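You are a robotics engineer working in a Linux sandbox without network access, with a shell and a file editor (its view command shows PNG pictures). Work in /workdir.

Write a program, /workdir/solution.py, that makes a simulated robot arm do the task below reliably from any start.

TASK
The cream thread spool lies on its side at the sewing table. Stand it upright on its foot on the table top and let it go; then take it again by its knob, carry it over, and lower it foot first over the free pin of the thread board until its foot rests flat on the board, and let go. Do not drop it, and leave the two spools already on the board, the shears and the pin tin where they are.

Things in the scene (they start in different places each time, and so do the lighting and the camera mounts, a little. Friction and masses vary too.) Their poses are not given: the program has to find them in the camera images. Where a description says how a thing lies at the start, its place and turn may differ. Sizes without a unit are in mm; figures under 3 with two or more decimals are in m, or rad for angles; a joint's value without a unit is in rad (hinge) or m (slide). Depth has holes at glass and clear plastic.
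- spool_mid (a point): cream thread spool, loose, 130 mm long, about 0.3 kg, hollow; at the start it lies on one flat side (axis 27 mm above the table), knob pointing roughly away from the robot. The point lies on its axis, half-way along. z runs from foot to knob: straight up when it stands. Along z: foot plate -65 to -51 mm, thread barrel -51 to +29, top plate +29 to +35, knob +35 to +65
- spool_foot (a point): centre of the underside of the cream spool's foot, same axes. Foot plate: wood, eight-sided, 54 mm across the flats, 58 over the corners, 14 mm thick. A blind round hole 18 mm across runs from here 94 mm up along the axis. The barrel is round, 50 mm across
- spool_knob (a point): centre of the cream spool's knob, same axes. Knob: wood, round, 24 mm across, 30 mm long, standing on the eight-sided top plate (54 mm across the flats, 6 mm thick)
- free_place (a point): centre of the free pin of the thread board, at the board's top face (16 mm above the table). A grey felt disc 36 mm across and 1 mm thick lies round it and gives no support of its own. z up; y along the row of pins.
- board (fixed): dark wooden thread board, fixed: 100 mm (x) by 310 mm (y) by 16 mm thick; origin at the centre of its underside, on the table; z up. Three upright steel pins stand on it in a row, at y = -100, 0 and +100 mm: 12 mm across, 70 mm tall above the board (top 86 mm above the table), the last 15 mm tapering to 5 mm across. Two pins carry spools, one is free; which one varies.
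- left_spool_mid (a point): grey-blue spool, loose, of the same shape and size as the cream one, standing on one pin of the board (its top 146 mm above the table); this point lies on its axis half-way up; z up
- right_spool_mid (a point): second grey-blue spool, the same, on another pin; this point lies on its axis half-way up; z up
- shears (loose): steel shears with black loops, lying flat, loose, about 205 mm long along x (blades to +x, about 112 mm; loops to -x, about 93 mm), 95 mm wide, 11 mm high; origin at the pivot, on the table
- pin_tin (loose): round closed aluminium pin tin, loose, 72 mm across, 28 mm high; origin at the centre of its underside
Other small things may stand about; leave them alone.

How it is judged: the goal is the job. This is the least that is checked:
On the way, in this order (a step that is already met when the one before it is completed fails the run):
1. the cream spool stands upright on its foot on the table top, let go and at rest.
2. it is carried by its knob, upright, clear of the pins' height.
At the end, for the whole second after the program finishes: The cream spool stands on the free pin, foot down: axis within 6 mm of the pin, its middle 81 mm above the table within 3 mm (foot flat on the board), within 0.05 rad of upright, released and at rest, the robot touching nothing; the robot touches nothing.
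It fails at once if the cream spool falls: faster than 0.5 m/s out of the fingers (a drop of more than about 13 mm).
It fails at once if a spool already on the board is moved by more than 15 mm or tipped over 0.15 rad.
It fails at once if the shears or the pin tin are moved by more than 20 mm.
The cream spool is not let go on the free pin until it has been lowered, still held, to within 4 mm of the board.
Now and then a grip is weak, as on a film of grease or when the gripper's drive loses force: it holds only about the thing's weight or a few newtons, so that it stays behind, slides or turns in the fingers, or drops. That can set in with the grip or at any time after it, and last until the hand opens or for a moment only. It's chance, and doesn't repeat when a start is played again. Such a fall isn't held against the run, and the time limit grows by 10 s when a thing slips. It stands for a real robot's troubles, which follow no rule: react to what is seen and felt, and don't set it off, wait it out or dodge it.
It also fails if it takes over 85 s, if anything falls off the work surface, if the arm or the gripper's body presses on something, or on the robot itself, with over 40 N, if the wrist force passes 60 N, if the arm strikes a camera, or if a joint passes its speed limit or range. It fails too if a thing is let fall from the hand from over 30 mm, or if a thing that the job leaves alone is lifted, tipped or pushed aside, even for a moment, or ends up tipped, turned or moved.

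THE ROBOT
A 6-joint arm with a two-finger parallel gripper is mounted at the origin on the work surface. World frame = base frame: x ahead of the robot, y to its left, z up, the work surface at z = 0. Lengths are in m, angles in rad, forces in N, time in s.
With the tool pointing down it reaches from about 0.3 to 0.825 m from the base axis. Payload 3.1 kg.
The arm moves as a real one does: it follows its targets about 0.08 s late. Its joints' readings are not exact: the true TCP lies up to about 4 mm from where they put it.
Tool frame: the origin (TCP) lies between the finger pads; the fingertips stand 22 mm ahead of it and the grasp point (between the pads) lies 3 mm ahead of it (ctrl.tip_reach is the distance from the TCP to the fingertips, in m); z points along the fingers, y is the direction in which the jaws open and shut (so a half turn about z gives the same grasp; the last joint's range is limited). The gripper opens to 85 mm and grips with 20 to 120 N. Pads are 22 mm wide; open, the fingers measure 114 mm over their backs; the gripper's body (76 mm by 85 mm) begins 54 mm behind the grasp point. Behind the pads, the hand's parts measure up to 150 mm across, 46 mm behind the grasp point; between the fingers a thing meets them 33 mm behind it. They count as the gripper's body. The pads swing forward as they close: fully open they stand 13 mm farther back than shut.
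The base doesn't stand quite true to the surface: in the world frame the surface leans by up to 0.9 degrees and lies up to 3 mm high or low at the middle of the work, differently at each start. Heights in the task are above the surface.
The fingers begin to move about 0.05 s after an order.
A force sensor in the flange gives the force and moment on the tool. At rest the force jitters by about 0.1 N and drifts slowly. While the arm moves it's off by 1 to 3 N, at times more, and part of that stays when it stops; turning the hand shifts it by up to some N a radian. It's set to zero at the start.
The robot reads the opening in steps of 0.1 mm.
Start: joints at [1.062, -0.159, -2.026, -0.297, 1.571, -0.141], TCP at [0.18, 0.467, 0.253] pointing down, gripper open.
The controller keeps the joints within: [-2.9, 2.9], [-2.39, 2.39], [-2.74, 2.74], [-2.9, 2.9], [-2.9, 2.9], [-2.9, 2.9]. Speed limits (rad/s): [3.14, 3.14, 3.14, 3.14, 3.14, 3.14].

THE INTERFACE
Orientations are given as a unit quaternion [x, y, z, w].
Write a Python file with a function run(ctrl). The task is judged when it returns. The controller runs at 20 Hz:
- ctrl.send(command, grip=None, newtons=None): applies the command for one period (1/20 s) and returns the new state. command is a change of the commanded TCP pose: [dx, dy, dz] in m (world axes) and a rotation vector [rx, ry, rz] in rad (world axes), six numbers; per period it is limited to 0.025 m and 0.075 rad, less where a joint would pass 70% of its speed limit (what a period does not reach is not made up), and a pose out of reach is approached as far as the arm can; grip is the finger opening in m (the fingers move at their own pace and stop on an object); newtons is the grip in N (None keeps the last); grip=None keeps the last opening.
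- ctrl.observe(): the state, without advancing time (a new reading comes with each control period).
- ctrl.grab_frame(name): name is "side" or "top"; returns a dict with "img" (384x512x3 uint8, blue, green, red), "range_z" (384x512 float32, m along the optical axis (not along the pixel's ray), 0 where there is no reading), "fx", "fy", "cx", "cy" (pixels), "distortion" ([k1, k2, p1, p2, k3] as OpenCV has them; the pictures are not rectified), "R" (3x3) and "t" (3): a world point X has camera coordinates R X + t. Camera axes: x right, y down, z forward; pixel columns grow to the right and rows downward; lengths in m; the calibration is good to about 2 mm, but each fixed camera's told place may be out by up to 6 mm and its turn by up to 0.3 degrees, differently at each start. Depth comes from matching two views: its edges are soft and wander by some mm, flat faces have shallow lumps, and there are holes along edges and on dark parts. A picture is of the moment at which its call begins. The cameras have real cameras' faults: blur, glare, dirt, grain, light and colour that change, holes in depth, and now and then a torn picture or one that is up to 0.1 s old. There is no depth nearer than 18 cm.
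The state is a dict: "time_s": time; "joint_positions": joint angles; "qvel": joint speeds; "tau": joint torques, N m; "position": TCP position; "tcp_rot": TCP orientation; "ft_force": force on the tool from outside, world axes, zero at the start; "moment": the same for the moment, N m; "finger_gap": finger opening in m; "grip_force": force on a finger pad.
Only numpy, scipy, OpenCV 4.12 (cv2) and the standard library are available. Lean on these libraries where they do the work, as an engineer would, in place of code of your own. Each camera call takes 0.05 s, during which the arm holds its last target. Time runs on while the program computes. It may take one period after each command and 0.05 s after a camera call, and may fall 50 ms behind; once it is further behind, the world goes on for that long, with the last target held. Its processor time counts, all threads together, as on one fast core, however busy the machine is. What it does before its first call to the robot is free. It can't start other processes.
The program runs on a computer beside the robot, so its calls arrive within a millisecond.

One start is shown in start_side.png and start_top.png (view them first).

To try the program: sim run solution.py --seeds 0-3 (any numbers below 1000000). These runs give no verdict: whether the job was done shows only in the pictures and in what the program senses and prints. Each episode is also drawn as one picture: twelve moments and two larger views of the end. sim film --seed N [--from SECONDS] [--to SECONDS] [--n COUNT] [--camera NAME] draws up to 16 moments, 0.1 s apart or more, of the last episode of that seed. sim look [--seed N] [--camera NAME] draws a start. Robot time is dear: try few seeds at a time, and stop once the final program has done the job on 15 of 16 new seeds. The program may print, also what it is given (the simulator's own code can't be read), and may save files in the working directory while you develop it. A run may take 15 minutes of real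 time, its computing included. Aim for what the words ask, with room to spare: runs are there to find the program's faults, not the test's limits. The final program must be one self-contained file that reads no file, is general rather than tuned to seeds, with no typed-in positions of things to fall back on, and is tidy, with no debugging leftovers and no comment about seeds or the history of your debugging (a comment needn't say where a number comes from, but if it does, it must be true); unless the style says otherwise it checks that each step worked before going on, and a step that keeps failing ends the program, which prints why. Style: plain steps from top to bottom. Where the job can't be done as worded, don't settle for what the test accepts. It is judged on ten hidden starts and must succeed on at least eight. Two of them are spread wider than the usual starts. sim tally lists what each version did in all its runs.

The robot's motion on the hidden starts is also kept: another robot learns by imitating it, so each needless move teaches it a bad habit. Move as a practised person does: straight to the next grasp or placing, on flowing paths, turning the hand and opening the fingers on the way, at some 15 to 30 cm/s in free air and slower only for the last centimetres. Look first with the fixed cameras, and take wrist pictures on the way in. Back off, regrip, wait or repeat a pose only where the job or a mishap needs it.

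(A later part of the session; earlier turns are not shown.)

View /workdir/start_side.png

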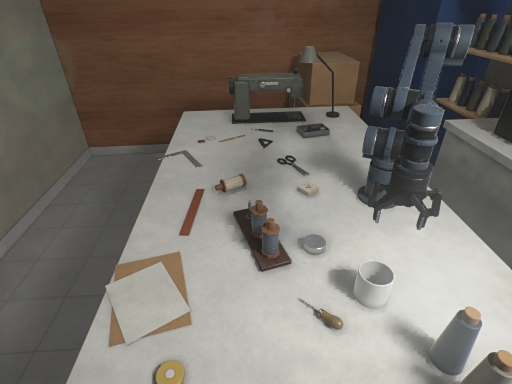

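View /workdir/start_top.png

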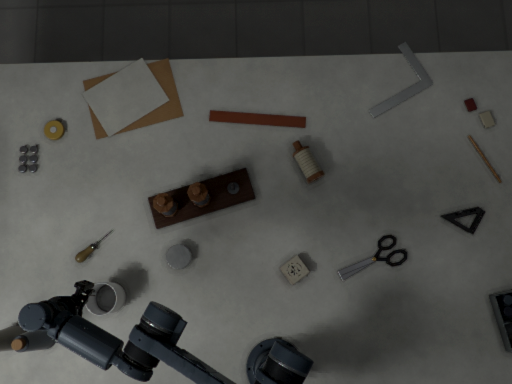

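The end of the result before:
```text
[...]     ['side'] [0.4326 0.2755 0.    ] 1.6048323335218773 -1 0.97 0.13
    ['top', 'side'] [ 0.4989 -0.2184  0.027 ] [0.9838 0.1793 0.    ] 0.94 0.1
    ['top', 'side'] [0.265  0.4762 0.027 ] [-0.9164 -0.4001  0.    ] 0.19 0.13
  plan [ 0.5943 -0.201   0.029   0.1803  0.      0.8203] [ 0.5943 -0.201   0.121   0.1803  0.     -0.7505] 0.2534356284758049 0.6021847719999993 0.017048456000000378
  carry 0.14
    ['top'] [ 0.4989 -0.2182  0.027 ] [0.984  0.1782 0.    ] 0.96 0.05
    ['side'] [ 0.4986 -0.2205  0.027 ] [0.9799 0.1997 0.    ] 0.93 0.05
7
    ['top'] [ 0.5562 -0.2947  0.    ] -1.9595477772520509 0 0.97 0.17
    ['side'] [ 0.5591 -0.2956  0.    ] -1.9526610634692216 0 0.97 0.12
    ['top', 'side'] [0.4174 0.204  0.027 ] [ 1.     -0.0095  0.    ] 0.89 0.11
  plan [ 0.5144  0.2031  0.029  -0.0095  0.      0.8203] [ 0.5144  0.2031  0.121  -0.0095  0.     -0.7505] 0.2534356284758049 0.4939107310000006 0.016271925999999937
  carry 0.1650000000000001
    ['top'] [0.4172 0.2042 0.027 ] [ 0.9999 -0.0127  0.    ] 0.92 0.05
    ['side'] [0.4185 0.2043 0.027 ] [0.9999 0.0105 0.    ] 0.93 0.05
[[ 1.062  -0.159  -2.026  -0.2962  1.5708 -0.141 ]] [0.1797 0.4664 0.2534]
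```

```bash
cd /workdir; cat > wrap.py <<'E'

import pickle as _pk
np.set_printoptions(precision=4,suppress=True,linewidth=170)
_run=run
class _Rec:
    def __init__(s,c): s.c=c;s.tip_reach=c.tip_reach;s.log=[];s.fr=[]
    def observe(s): return s.c.observe()
    def send(s,*a):
        r=s.c.send(*a);s.log.append((a,r));return r
    def grab_frame(s,n):
        f=s.c.grab_frame(n);s.fr.append((len(s.log),n,f));return f
def run(ctrl):
    c=_Rec(ctrl);G=globals();T=lambda:'%5.2f'%ctrl.observe()['time_s'];fits=[]
    f0=fit_spool
    def f(cams,g,*a,**k):
        r=f0(cams,g,*a,**k);fits.append((len(c.fr),g,a,k,r))
        if r[1]>.3 or len(c.log): print(T(),'fit',len(cams),r[0].foot,r[0].axis,'%.2f'%r[1],'d',np.round(1e3*(r[0].foot-g[6 if len(g)==13 else 0].foot),1))
        return r
    G['fit_spool']=f
    l0=Arm.lower
    def l(s,*a,**k):
        p=s.pose.copy();n=len(c.log);r=l0(s,*a,**k);F=np.array([x[1]['ft_force'] for x in c.log[n:]]);print(T(),'lower',r and round(r*1e3,1),np.round((s.pose-p)[:2]*1e3,1),np.round(abs(F-F[0]).max(0),1));return r
    Arm.lower=l
    g0=Arm.grip
    def g(s,w):
        g0(s,w);print(T(),'grip %.1f %.0f'%(s.gap()*1e3,s.state['grip_force']),'camerr',np.round(s.camera_error*1e3,1))
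    Arm.grip=g
    try:_run(c)
    finally:
        n='data/r_%d.pkl'%(abs(c.fr[0][2]['t'][0])*1e9%1e6);print(T(),n);_pk.dump((c.log,c.fr,[(a,tuple(r[0]),r[1]) for a,_,_,_,r in fits]),open(n,'wb'))
E
cat solution.py wrap.py > dev.py; sim run dev.py --seeds 0-1
```

```text
seed 0: ran (18.82 s, 0.53 s of it while the program computed)
  peaks (forces smoothed over 0.04 s; joint_speed as a share of its limit): {'wrist_N': 5.28, 'joint_speed': 0.52}
  printed:
     0.56 fit 2 [ 0.5074 -0.2249  0.027 ] [0.981 0.194 0.   ] 0.94 d [-107.7  -19.9    0. ]
     4.72 grip 52.4 63 camerr [0. 0. 0.]
     7.17 fit 2 [ 0.607  -0.2052  0.0196] [ 0.0174 -0.0274  0.9995] 0.96 d [ 0.4 -0.3 -5.9]
     8.12 lower 6.3 [0. 0.] [1.5 0.5 8.6]
     8.68 fit 2 [ 0.6071 -0.2099  0.    ] [0. 0. 1.] 0.97 d [-1.7 -2.   0. ]
    10.47 grip 22.1 59 camerr [-3.4  2.7  1.4]
    13.97 fit 1 [0.6154 0.3797 0.1085] [0.008  0.0016 1.    ] 0.95 d [ 2.4  0.1 -1.5]
    16.57 lower 78.9 [ 0.  -0.3] [2.  1.5 8.1]
    17.52 fit 1 [0.613  0.3795 0.0133] [0. 0. 1.] 0.97 d [ 0.   0.  -2.7]
    The cream spool stands on the free pin.
    17.52 data/r_345914.pkl
seed 1: ran (17.9 s, 0.45 s of it while the program computed)
  peaks (forces smoothed over 0.04 s; joint_speed as a share of its limit): {'wrist_N': 6.62, 'joint_speed': 0.52}
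  printed:
     0.55 fit 2 [0.5507 0.2287 0.027 ] [0.9738 0.2273 0.    ] 0.92 d [-102.  -18.    0.]
     3.65 grip 52.2 63 camerr [0. 0. 0.]
     6.20 fit 2 [0.6466 0.257  0.0211] [0.0228 0.0063 0.9997] 0.91 d [ 1.6  2.6 -1.1]
     7.30 lower 8.4 [0. 0.] [1.  1.5 6.9]
     7.85 fit 2 [0.6518 0.2531 0.    ] [0. 0. 1.] 0.93 d [ 3.1 -4.4  0. ]
     9.80 grip 22.1 59 camerr [-1.8 -3.8 -2.1]
    13.15 fit 1 [ 0.3722 -0.2997  0.1099] [-0.0105  0.0032  0.9999] 0.90 d [ 0.2 -0.1 -0.1]
    15.65 lower 76.0 [0. 0.] [1.2 1.8 9. ]
    16.60 fit 1 [ 0.372  -0.2996  0.0128] [0. 0. 1.] 0.94 d [ 0.   0.  -3.2]
    The cream spool stands on the free pin.
    16.60 data/r_12458.pkl
seed 0 drawn, picture: /workdir/pics/film_11_0.png
seed 1 drawn, picture: /workdir/pics/film_11_1.png
2 run
```

View /workdir/pics/film_11_1.png

```bash
cd /workdir; cat > lg.py <<'E'
import pickle,sys,numpy as np,cv2
np.set_printoptions(precision=2,suppress=True,linewidth=170)
log,fr,fits=pickle.load(open(f'data/r_{sys.argv[1]}.pkl','rb'))
r=[float(x) for x in sys.argv[2:]]
for a,s in log:
    if any(x<=s['time_s']<=y for x,y in zip(r[::2],r[1::2])): print('%.2f'%s['time_s'],a[0][:3]*1e3,s['position']*1e3,s['ft_force'],s['moment'],'%.1f %.0f'%(s['finger_gap']*1e3,s['grip_force']))
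cols=[]
for n,(foot,ax),m in fits:
    if m<.3 and n<=6: continue
    c=[]
    for cam in('top','side'):
        f=[x[2] for x in fr[:n] if x[1]==cam][-1];X=f['R']@(foot+.065*ax)+f['t']
        c.append(cv2.resize(cv2.getRectSubPix(f['img'],(90,90),(int(f['fx']*X[0]/X[2]+f['cx'])+.5,int(f['fy']*X[1]/X[2]+f['cy'])+.5)),(320,320),interpolation=cv2.INTER_CUBIC))
    cols.append(np.vstack(c))
while len(cols)>6 and len(cols)%6: cols.append(cols[0]*0)
cv2.imwrite('pics/a.png',np.vstack([np.hstack(cols[i:i+6]) for i in range(0,len(cols),6)]))
E
python3 lg.py 12458 2.9 4.0 6.2 8.2 9.1 10.1 13.1 15.9
```

View /workdir/pics/a.png

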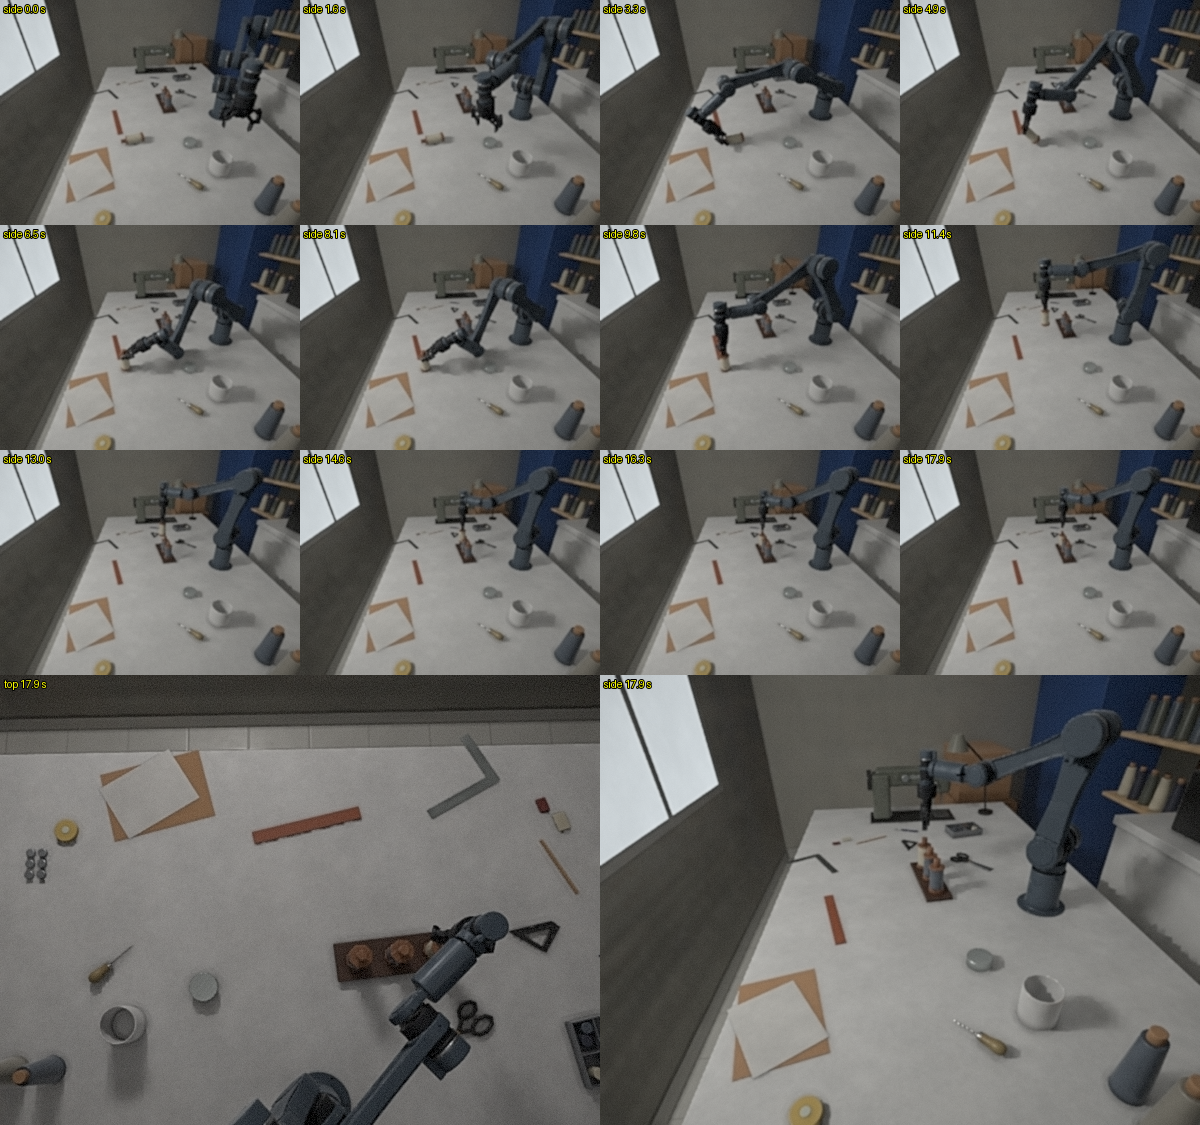

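```text
2.90 [-0.13  0.   -9.24] [648.59 240.3   74.81] [-1.46  0.05  0.32] [ 0.06 -0.45  0.03] 82.0 0
2.95 [-0.12  0.   -8.16] [647.2  242.69  64.44] [-3.22 -0.52  0.7 ] [ 0.08 -0.4  -0.02] 82.0 0
3.00 [-0.1   0.   -7.07] [645.97 245.39  55.77] [-2.55 -0.24  0.06] [ 0.09 -0.41  0.  ] 82.0 0
3.05 [-0.09  0.   -5.98] [644.8  247.93  48.45] [-1.1  -1.06 -0.27] [ 0.1  -0.43 -0.  ] 82.0 0
3.10 [-0.07  0.   -4.89] [643.06 250.34  42.31] [-2.06  0.62  0.22] [ 0.12 -0.38 -0.03] 82.0 0
3.15 [-0.05  0.   -3.81] [643.39 249.04  37.09] [-1.22  0.33  0.61] [ 0.07 -0.42  0.01] 82.0 0
3.20 [-0.04  0.   -2.72] [644.87 247.81  33.63] [-0.73  0.22 -0.41] [ 0.09 -0.43 -0.  ] 82.0 0
3.25 [-0.02  0.   -1.63] [646.65 246.98  31.88] [-0.68  0.86 -0.4 ] [ 0.08 -0.41  0.  ] 82.0 0
3.30 [-0.01  0.   -0.54] [648.13 246.28  31.01] [-2.    0.09  0.69] [ 0.08 -0.39 -0.01] 82.0 0
3.35 [0. 0. 0.] [648.97 245.66  30.51] [-2.44 -0.17  0.6 ] [ 0.08 -0.4  -0.  ] 82.0 0
3.40 [0. 0. 0.] [649.46 245.25  30.4 ] [-1.87 -0.03  1.35] [ 0.07 -0.4   0.01] 76.4 0
3.45 [0. 0. 0.] [649.7  244.73  30.36] [-1.45  0.19  1.6 ] [ 0.05 -0.41  0.03] 69.6 0
3.50 [0. 0. 0.] [648.92 246.43  30.14] [-1.23  0.66  0.03] [ 0.09 -0.39  0.01] 62.5 0
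3.55 [0. 0. 0.] [648.1  247.42  29.55] [ 1.9  -5.56 -0.06] [-0.35 -0.59  0.36] 55.1 0
3.60 [0. 0. 0.] [648.   248.86  30.26] [ 0.48  0.11 -0.55] [ 0.09 -0.7   0.06] 52.2 63
3.65 [0. 0. 0.] [647.54 249.68  29.93] [-1.71 -0.78  0.49] [-0.07 -0.38  0.11] 52.2 63
3.70 [ 0.01 -0.    1.  ] [647.37 249.99  29.86] [-0.72 -0.76  5.03] [-0.24 -0.02  0.17] 52.2 63
3.75 [ 0.04 -0.    3.  ] [647.37 250.    29.89] [-0.44 -0.63  5.71] [-0.26  0.1   0.2 ] 52.2 63
3.80 [ 0.07 -0.    5.  ] [647.29 249.89  29.88] [2.89 1.23 6.18] [-0.05 -0.22  0.09] 52.2 63
3.85 [ 0.1 -0.   6.7] [645.32 249.39  30.03] [ 0.71  0.47 -1.28] [ 0.08 -0.72  0.05] 52.2 63
3.90 [ 0.09 -0.    6.22] [643.01 249.37  31.38] [-2.58 -0.11 -4.93] [ 0.15 -0.91  0.04] 52.2 63
3.95 [ 0.09 -0.    6.  ] [642.25 250.1   35.79] [-3.63 -0.22 -7.49] [ 0.21 -0.96 -0.01] 52.2 63
4.00 [ 0.09 -0.    6.09] [642.8  251.04  42.51] [-1.91  1.   -4.87] [ 0.2  -0.9  -0.01] 52.2 63
6.25 [-0.    0.   -0.18] [646.09 252.93 119.41] [-8.09  2.28 -6.75] [ 0.32  1.04 -0.06] 52.2 63
6.30 [-0.04  0.   -3.08] [646.54 252.52 120.08] [-7.94  1.83 -6.79] [ 0.29  0.97 -0.07] 52.2 63
6.35 [-0.07  0.   -5.15] [647.01 252.17 119.02] [-8.26  1.17 -5.43] [ 0.25  0.8  -0.06] 52.2 63
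6.40 [-0.05  0.   -3.68] [646.87 251.88 114.  ] [-7.51  2.77 -5.92] [ 0.31  0.96 -0.05] 52.2 63
6.45 [-0.03  0.   -2.21] [646.41 251.6  108.4 ] [-7.03  1.39 -8.72] [ 0.34  1.16 -0.06] 52.2 64
6.50 [-0.01  0.   -0.74] [646.26 251.28 105.16] [-7.08  0.76 -8.2 ] [ 0.34  1.12 -0.05] 52.2 63
6.55 [-0.01  0.   -0.75] [646.4  251.12 104.12] [-7.17  2.15 -7.11] [ 0.31  1.08 -0.04] 52.2 63
6.60 [-0.01  0.   -0.75] [646.64 251.1  103.98] [-6.97  1.91 -6.9 ] [ 0.31  1.01 -0.04] 52.2 63
6.65 [-0.01  0.   -0.75] [646.78 251.09 103.62] [-7.13  1.82 -6.46] [ 0.3   1.01 -0.04] 52.2 63
6.70 [-0.01  0.   -0.75] [646.82 251.03 102.96] [-8.13  1.   -6.3 ] [ 0.3   1.01 -0.05] 52.2 63
6.75 [-0.01  0.   -0.75] [646.81 251.01 102.22] [-7.35  1.53 -6.61] [ 0.32  1.03 -0.05] 52.2 63
6.80 [-0.01  0.   -0.75] [646.8  250.95 101.45] [-7.43  1.85 -7.39] [ 0.31  1.03 -0.03] 52.2 63
6.85 [-0.01  0.   -0.75] [646.79 250.95 100.7 ] [-7.49  2.22 -7.13] [ 0.3   1.03 -0.04] 52.2 63
6.90 [-0.01  0.   -0.75] [646.79 250.91  99.9 ] [-7.37  1.62 -7.21] [ 0.32  1.03 -0.04] 52.2 63
6.95 [-0.01  0.   -0.75] [646.75 250.9   99.09] [-7.66  1.99 -6.49] [ 0.31  1.04 -0.05] 52.2 63
7.00 [-0.01  0.   -0.75] [646.74 250.88  98.31] [-6.94  1.52 -6.49] [ 0.31  1.04 -0.05] 52.2 63
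7.05 [-0.01  0.   -0.75] [646.74 250.87  97.55] [-6.66  1.14 -7.28] [ 0.31  1.04 -0.05] 52.2 63
7.10 [-0.01  0.   -0.75] [646.71 250.85  96.75] [-7.82  1.28 -6.7 ] [ 0.32  1.02 -0.06] 52.2 63
7.15 [-0.01  0.   -0.75] [646.83 250.77  96.57] [-7.84  1.39 -4.91] [ 0.2   0.84 -0.07] 52.2 64
7.20 [-0.01  0.   -0.75] [646.99 250.7   96.47] [-7.97  0.71 -3.37] [ 0.09  0.61 -0.1 ] 52.2 64
7.25 [-0.01  0.   -0.75] [647.16 250.68  96.39] [-7.9   0.73 -1.54] [ 0.    0.36 -0.1 ] 52.2 64
7.30 [ 0.03 -0.    2.  ] [647.27 250.68  96.35] [-7.43  0.7  -0.16] [-0.03  0.1  -0.08] 52.2 64
7.35 [0. 0. 0.] [647.26 250.7   96.34] [-7.75  0.55 -0.07] [-0.03  0.16 -0.1 ] 52.2 64
7.40 [0. 0. 0.] [647.14 250.76  95.86] [-7.65  1.38 -3.67] [ 0.19  0.53 -0.04] 58.2 0
7.45 [0. 0. 0.] [647.17 250.87  96.12] [-7.95  1.58 -2.55] [ 0.14  0.47 -0.06] 65.3 0
7.50 [0. 0. 0.] [647.2  250.75  96.07] [-8.05  1.58 -2.63] [ 0.14  0.47 -0.06] 72.2 0
7.55 [0. 0. 0.] [647.14 250.82  95.94] [-8.33  1.27 -3.19] [ 0.17  0.5  -0.07] 77.6 0
7.90 [ 0.02 -0.01  0.37] [646.71 250.61  94.3 ] [-7.41  1.08 -2.57] [ 0.16  0.46 -0.07] 78.0 0
7.95 [ 0.07 -0.02  1.1 ] [646.32 250.87  93.42] [-6.68  1.32 -3.04] [ 0.18  0.54 -0.04] 78.0 0
8.00 [ 0.12 -0.03  1.8 ] [646.16 250.92  93.6 ] [-7.58  1.74 -3.34] [ 0.18  0.54 -0.04] 78.0 0
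8.05 [ 0.16 -0.04  2.43] [646.33 250.86  95.16] [-8.69  2.42 -4.26] [ 0.16  0.51 -0.05] 78.0 0
8.10 [ 0.21 -0.05  2.99] [646.54 250.93  97.34] [-8.34  1.58 -3.25] [ 0.17  0.52 -0.05] 78.0 0
8.15 [ 0.25 -0.06  3.43] [646.84 250.96 100.11] [-7.27  1.   -3.46] [ 0.16  0.5  -0.04] 78.0 0
8.20 [ 0.29 -0.07  3.75] [647.21 250.97 103.48] [-7.83  3.14 -4.42] [ 0.15  0.49 -0.05] 78.0 0
9.10 [ 0.08 -0.03 -0.63] [649.71 248.35 127.61] [-6.02  0.34  0.16] [ 0.    0.05 -0.04] 78.0 0
9.15 [ 0.06 -0.02 -0.52] [649.71 248.32 127.19] [-5.46  0.74  0.79] [ 0.    0.03 -0.05] 78.0 0
9.20 [ 0.04 -0.01 -0.39] [649.61 248.21 126.45] [-5.31  1.36  0.55] [ 0.    0.04 -0.03] 78.0 0
9.25 [ 0.03 -0.01 -0.24] [649.61 248.11 125.98] [-5.38  1.4   0.08] [-0.    0.03 -0.04] 78.0 0
9.30 [ 0.01 -0.   -0.08] [649.91 248.18 125.77] [-5.61  1.9  -0.01] [ 0.01  0.02 -0.03] 78.0 0
9.35 [0. 0. 0.] [650.34 248.31 125.66] [-6.06  1.06  0.3 ] [-0.    0.03 -0.03] 78.0 0
9.40 [0. 0. 0.] [650.66 248.5  125.46] [-6.17  1.16 -0.34] [-0.02  0.02 -0.04] 72.2 0
9.45 [0. 0. 0.] [650.83 248.79 125.18] [-6.02  0.91  0.11] [-0.    0.03 -0.04] 65.3 0
9.50 [0. 0. 0.] [651.04 248.88 124.94] [-5.7   0.82 -0.08] [-0.    0.03 -0.04] 58.0 0
9.55 [0. 0. 0.] [651.24 248.92 124.76] [-5.62  1.22  0.27] [-0.01  0.03 -0.03] 50.6 0
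9.60 [0. 0. 0.] [651.41 249.   124.67] [-5.75  1.3   0.47] [ 0.    0.02 -0.04] 42.9 0
9.65 [0. 0. 0.] [651.55 249.06 124.6 ] [-5.69  0.92  0.48] [-0.01  0.02 -0.04] 35.1 0
9.70 [0. 0. 0.] [651.67 249.04 124.51] [-5.65  1.11  0.59] [-0.01  0.02 -0.03] 27.4 0
9.75 [0. 0. 0.] [651.82 249.34 124.85] [-6.51  0.89 -1.11] [-0.03  0.07 -0.05] 22.1 59
9.80 [0. 0. 0.] [651.76 249.51 124.79] [-6.82  0.78  1.09] [-0.06  0.02 -0.05] 22.1 59
9.85 [ 0.   -0.02  1.  ] [651.81 249.48 124.81] [-6.43  1.11  0.72] [ 0.05 -0.   -0.05] 22.1 59
9.90 [ 0.01 -0.06  3.  ] [651.7  249.53 124.81] [-5.8   1.37  0.35] [ 0.1  -0.17 -0.05] 22.1 59
9.95 [ 0.02 -0.1   5.  ] [651.33 249.43 124.77] [-5.31  1.28 -0.44] [ 0.09 -0.18 -0.04] 22.1 59
10.00 [-0.08 -0.36  6.98] [650.04 248.86 125.07] [-4.86  1.26 -5.41] [-0.03 -0.02 -0.04] 22.1 59
10.05 [-0.24 -0.73  8.96] [648.6  248.42 128.19] [-4.54  1.3  -5.74] [-0.02  0.11 -0.03] 22.1 59
10.10 [-0.55 -1.4  10.88] [648.36 248.26 136.08] [-4.44  1.39 -5.67] [ 0.04  0.02 -0.04] 22.1 59
13.20 [-0.11  0.07 -1.4 ] [ 372.97 -304.35  238.73] [-6.16  0.67 -2.76] [ 0.01  0.05 -0.05] 22.1 59
13.25 [-0.12  0.05 -4.25] [ 373.13 -304.49  238.03] [-4.97  1.89 -1.77] [-0.    0.05 -0.03] 22.1 59
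13.30 [-0.1   0.02 -5.34] [ 373.23 -304.58  235.23] [-5.28  1.78 -1.58] [-0.03  0.   -0.04] 22.1 59
13.35 [-0.06  0.01 -3.81] [ 372.9  -304.22  230.05] [-4.88  0.6  -3.34] [-0.03  0.   -0.04] 22.1 59
13.40 [-0.03  0.   -2.29] [ 372.36 -303.61  224.67] [-6.13  0.16 -4.76] [-0.    0.07 -0.04] 22.1 59
13.45 [-0.01  0.   -0.76] [ 372.33 -303.18  221.33] [-6.05  0.76 -4.08] [ 0.02  0.03 -0.03] 22.1 59
13.50 [-0.02  0.   -1.1 ] [ 372.59 -303.22  220.14] [-6.21  1.46 -3.43] [ 0.01  0.06 -0.03] 22.1 59
13.55 [-0.02  0.   -1.1 ] [ 372.99 -303.42  219.73] [-5.41  1.36 -3.01] [-0.01  0.01 -0.03] 22.1 59
13.60 [-0.02  0.   -1.1 ] [ 373.15 -303.43  218.93] [-5.75  0.54 -3.37] [-0.01  0.04 -0.04] 22.1 59
13.65 [-0.02  0.   -1.1 ] [ 373.13 -303.33  217.76] [-5.28  1.03 -3.88] [ 0.01  0.04 -0.05] 22.1 59
13.70 [-0.02  0.   -1.1 ] [ 373.13 -303.26  216.64] [-5.95  1.02 -4.27] [ 0.    0.05 -0.03] 22.1 59
13.75 [-0.02  0.   -1.1 ] [ 373.16 -303.22  215.57] [-5.39  1.17 -3.43] [ 0.02  0.04 -0.03] 22.1 59
13.80 [-0.02  0.   -1.1 ] [ 373.15 -303.2   214.47] [-5.19  0.55 -4.03] [ 0.    0.05 -0.04] 22.1 59
13.85 [-0.02  0.   -1.1 ] [ 373.12 -303.21  213.36] [-5.64  1.6  -4.28] [-0.    0.04 -0.03] 22.1 59
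13.90 [-0.02  0.   -1.1 ] [ 373.11 -303.18  212.23] [-6.    1.31 -3.81] [ 0.01  0.05 -0.04] 22.1 59
13.95 [-0.02  0.   -1.1 ] [ 373.12 -303.15  211.13] [-6.56  1.02 -3.71] [-0.04  0.09 -0.04] 22.1 59
14.00 [-0.02  0.   -1.1 ] [ 373.21 -303.04  210.02] [-5.51  0.91 -3.31] [ 0.02  0.03 -0.05] 22.1 59
14.05 [-0.02  0.   -1.12] [ 373.17 -303.06  208.9 ] [-5.69  0.57 -2.79] [-0.02  0.06 -0.04] 22.1 59
14.10 [-0.02  0.   -1.29] [ 373.19 -303.03  207.79] [-6.04  1.38 -3.2 ] [ 0.02  0.03 -0.04] 22.1 59
14.15 [-0.02  0.   -1.48] [ 373.17 -303.08  206.58] [-5.3   0.85 -3.07] [-0.01  0.05 -0.03] 22.1 59
14.20 [-0.02  0.   -1.71] [ 373.2  -303.04  205.18] [-5.11  1.29 -2.64] [ 0.01  0.02 -0.03] 22.1 59
14.25 [-0.03  0.   -1.97] [ 373.19 -303.06  203.6 ] [-5.95  0.41 -2.11] [-0.02  0.06 -0.04] 22.1 59
14.30 [-0.03  0.   -2.27] [ 373.17 -303.01  201.68] [-6.06  0.8  -3.5 ] [-0.    0.04 -0.04] 22.1 59
14.35 [-0.04  0.   -2.62] [ 373.14 -303.03  199.52] [-6.05  0.65 -2.82] [-0.    0.05 -0.04] 22.1 59
14.40 [-0.04  0.   -3.01] [ 373.14 -302.99  197.04] [-6.11  1.26 -2.68] [-0.    0.04 -0.05] 22.1 59
14.45 [-0.05  0.   -3.47] [ 373.12 -303.01  194.18] [-6.98  1.86 -3.69] [-0.    0.05 -0.03] 22.1 59
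14.50 [-0.06  0.   -4.  ] [ 373.11 -302.96  190.86] [-6.42  2.19 -4.33] [ 0.01  0.05 -0.04] 22.1 59
14.55 [-0.06  0.   -4.  ] [ 373.06 -302.94  187.07] [-6.19  1.42 -3.5 ] [-0.01  0.04 -0.02] 22.1 59
14.60 [-0.06  0.   -4.  ] [ 372.97 -302.82  182.95] [-5.09  1.68 -4.1 ] [ 0.01  0.04 -0.03] 22.1 59
14.65 [-0.06  0.   -4.  ] [ 372.89 -302.73  178.85] [-5.84  0.51 -3.25] [-0.01  0.04 -0.04] 22.1 59
14.70 [-0.06  0.   -4.  ] [ 372.88 -302.72  174.87] [-5.07  0.82 -3.56] [-0.01  0.03 -0.04] 22.1 59
14.75 [-0.06  0.   -4.  ] [ 372.85 -302.72  170.9 ] [-5.48  0.72 -4.16] [-0.01  0.05 -0.05] 22.1 59
14.80 [-0.06  0.   -4.  ] [ 372.84 -302.67  166.91] [-5.26  0.86 -3.42] [ 0.    0.04 -0.05] 22.1 59
14.85 [-0.05  0.   -3.34] [ 372.78 -302.62  162.93] [-5.88  1.33 -2.64] [-0.01  0.04 -0.03] 22.1 59
14.90 [-0.04  0.   -2.62] [ 372.67 -302.49  159.24] [-5.84  0.81 -3.8 ] [ 0.    0.04 -0.04] 22.1 59
14.95 [-0.03  0.   -2.05] [ 372.59 -302.44  156.28] [-6.26  0.41 -4.24] [ 0.01  0.04 -0.05] 22.1 59
15.00 [-0.02  0.   -1.61] [ 372.63 -302.45  154.08] [-5.2  -0.07 -3.32] [-0.    0.04 -0.05] 22.1 59
15.05 [-0.02  0.   -1.26] [ 372.67 -302.52  152.43] [-6.28  1.27 -3.7 ] [-0.01  0.05 -0.04] 22.1 59
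15.10 [-0.01  0.   -0.99] [ 372.71 -302.54  151.11] [-6.2  -0.31 -2.97] [-0.02  0.04 -0.05] 22.1 59
15.15 [-0.01  0.   -0.77] [ 372.71 -302.56  150.07] [-6.24  0.11 -3.5 ] [-0.01  0.04 -0.04] 22.1 59
15.20 [-0.01  0.   -0.75] [ 372.74 -302.59  149.27] [-5.74  0.6  -4.11] [ 0.    0.05 -0.05] 22.1 59
15.25 [-0.01  0.   -0.75] [ 372.78 -302.62  148.58] [-5.75  1.13 -4.26] [ 0.    0.05 -0.04] 22.1 59
15.30 [-0.01  0.   -0.75] [ 372.78 -302.6   147.85] [-6.29  1.42 -4.1 ] [-0.    0.04 -0.04] 22.1 59
15.35 [-0.01  0.   -0.75] [ 372.77 -302.6   147.1 ] [-5.37  0.61 -3.42] [-0.    0.04 -0.04] 22.1 59
15.40 [-0.01  0.   -0.75] [ 372.68 -302.64  146.31] [-5.29  1.2  -3.37] [ 0.02  0.02 -0.04] 22.1 59
15.45 [-0.01  0.   -0.75] [ 372.5  -302.83  145.53] [-5.83  0.45 -3.24] [-0.03  0.05 -0.04] 22.1 59
15.50 [-0.01  0.   -0.75] [ 372.47 -302.93  144.83] [-5.61  0.93  0.19] [ 0.05 -0.   -0.03] 22.1 60
15.55 [-0.01  0.   -0.75] [ 372.88 -303.16  144.73] [-6.06  1.42  0.01] [ 0.14  0.1  -0.05] 22.1 59
15.60 [-0.01  0.   -0.75] [ 373.25 -303.41  144.67] [-7.4   2.28  4.12] [ 0.39  0.37 -0.04] 22.1 60
15.65 [ 0.02 -0.    1.68] [ 373.43 -303.64  144.65] [-7.17  2.4   5.54] [ 0.41  0.36 -0.05] 22.1 60
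15.70 [0. 0. 0.] [ 373.43 -303.64  144.66] [-7.27  2.06  5.2 ] [ 0.36  0.36 -0.05] 22.1 60
15.75 [0. 0. 0.] [ 373.07 -303.44  143.97] [-6.62  2.   -1.5 ] [ 0.02  0.06 -0.03] 28.0 0
15.80 [0. 0. 0.] [ 373.16 -303.78  144.48] [-5.68  0.92  0.2 ] [-0.01  0.01 -0.04] 35.4 0
15.85 [0. 0. 0.] [ 372.9  -303.66  144.11] [-6.27  1.09  0.07] [ 0.02  0.03 -0.05] 42.8 0
15.90 [0. 0. 0.] [ 372.64 -303.47  143.8 ] [-6.19  1.03 -0.24] [ 0.01  0.03 -0.04] 49.3 0
```

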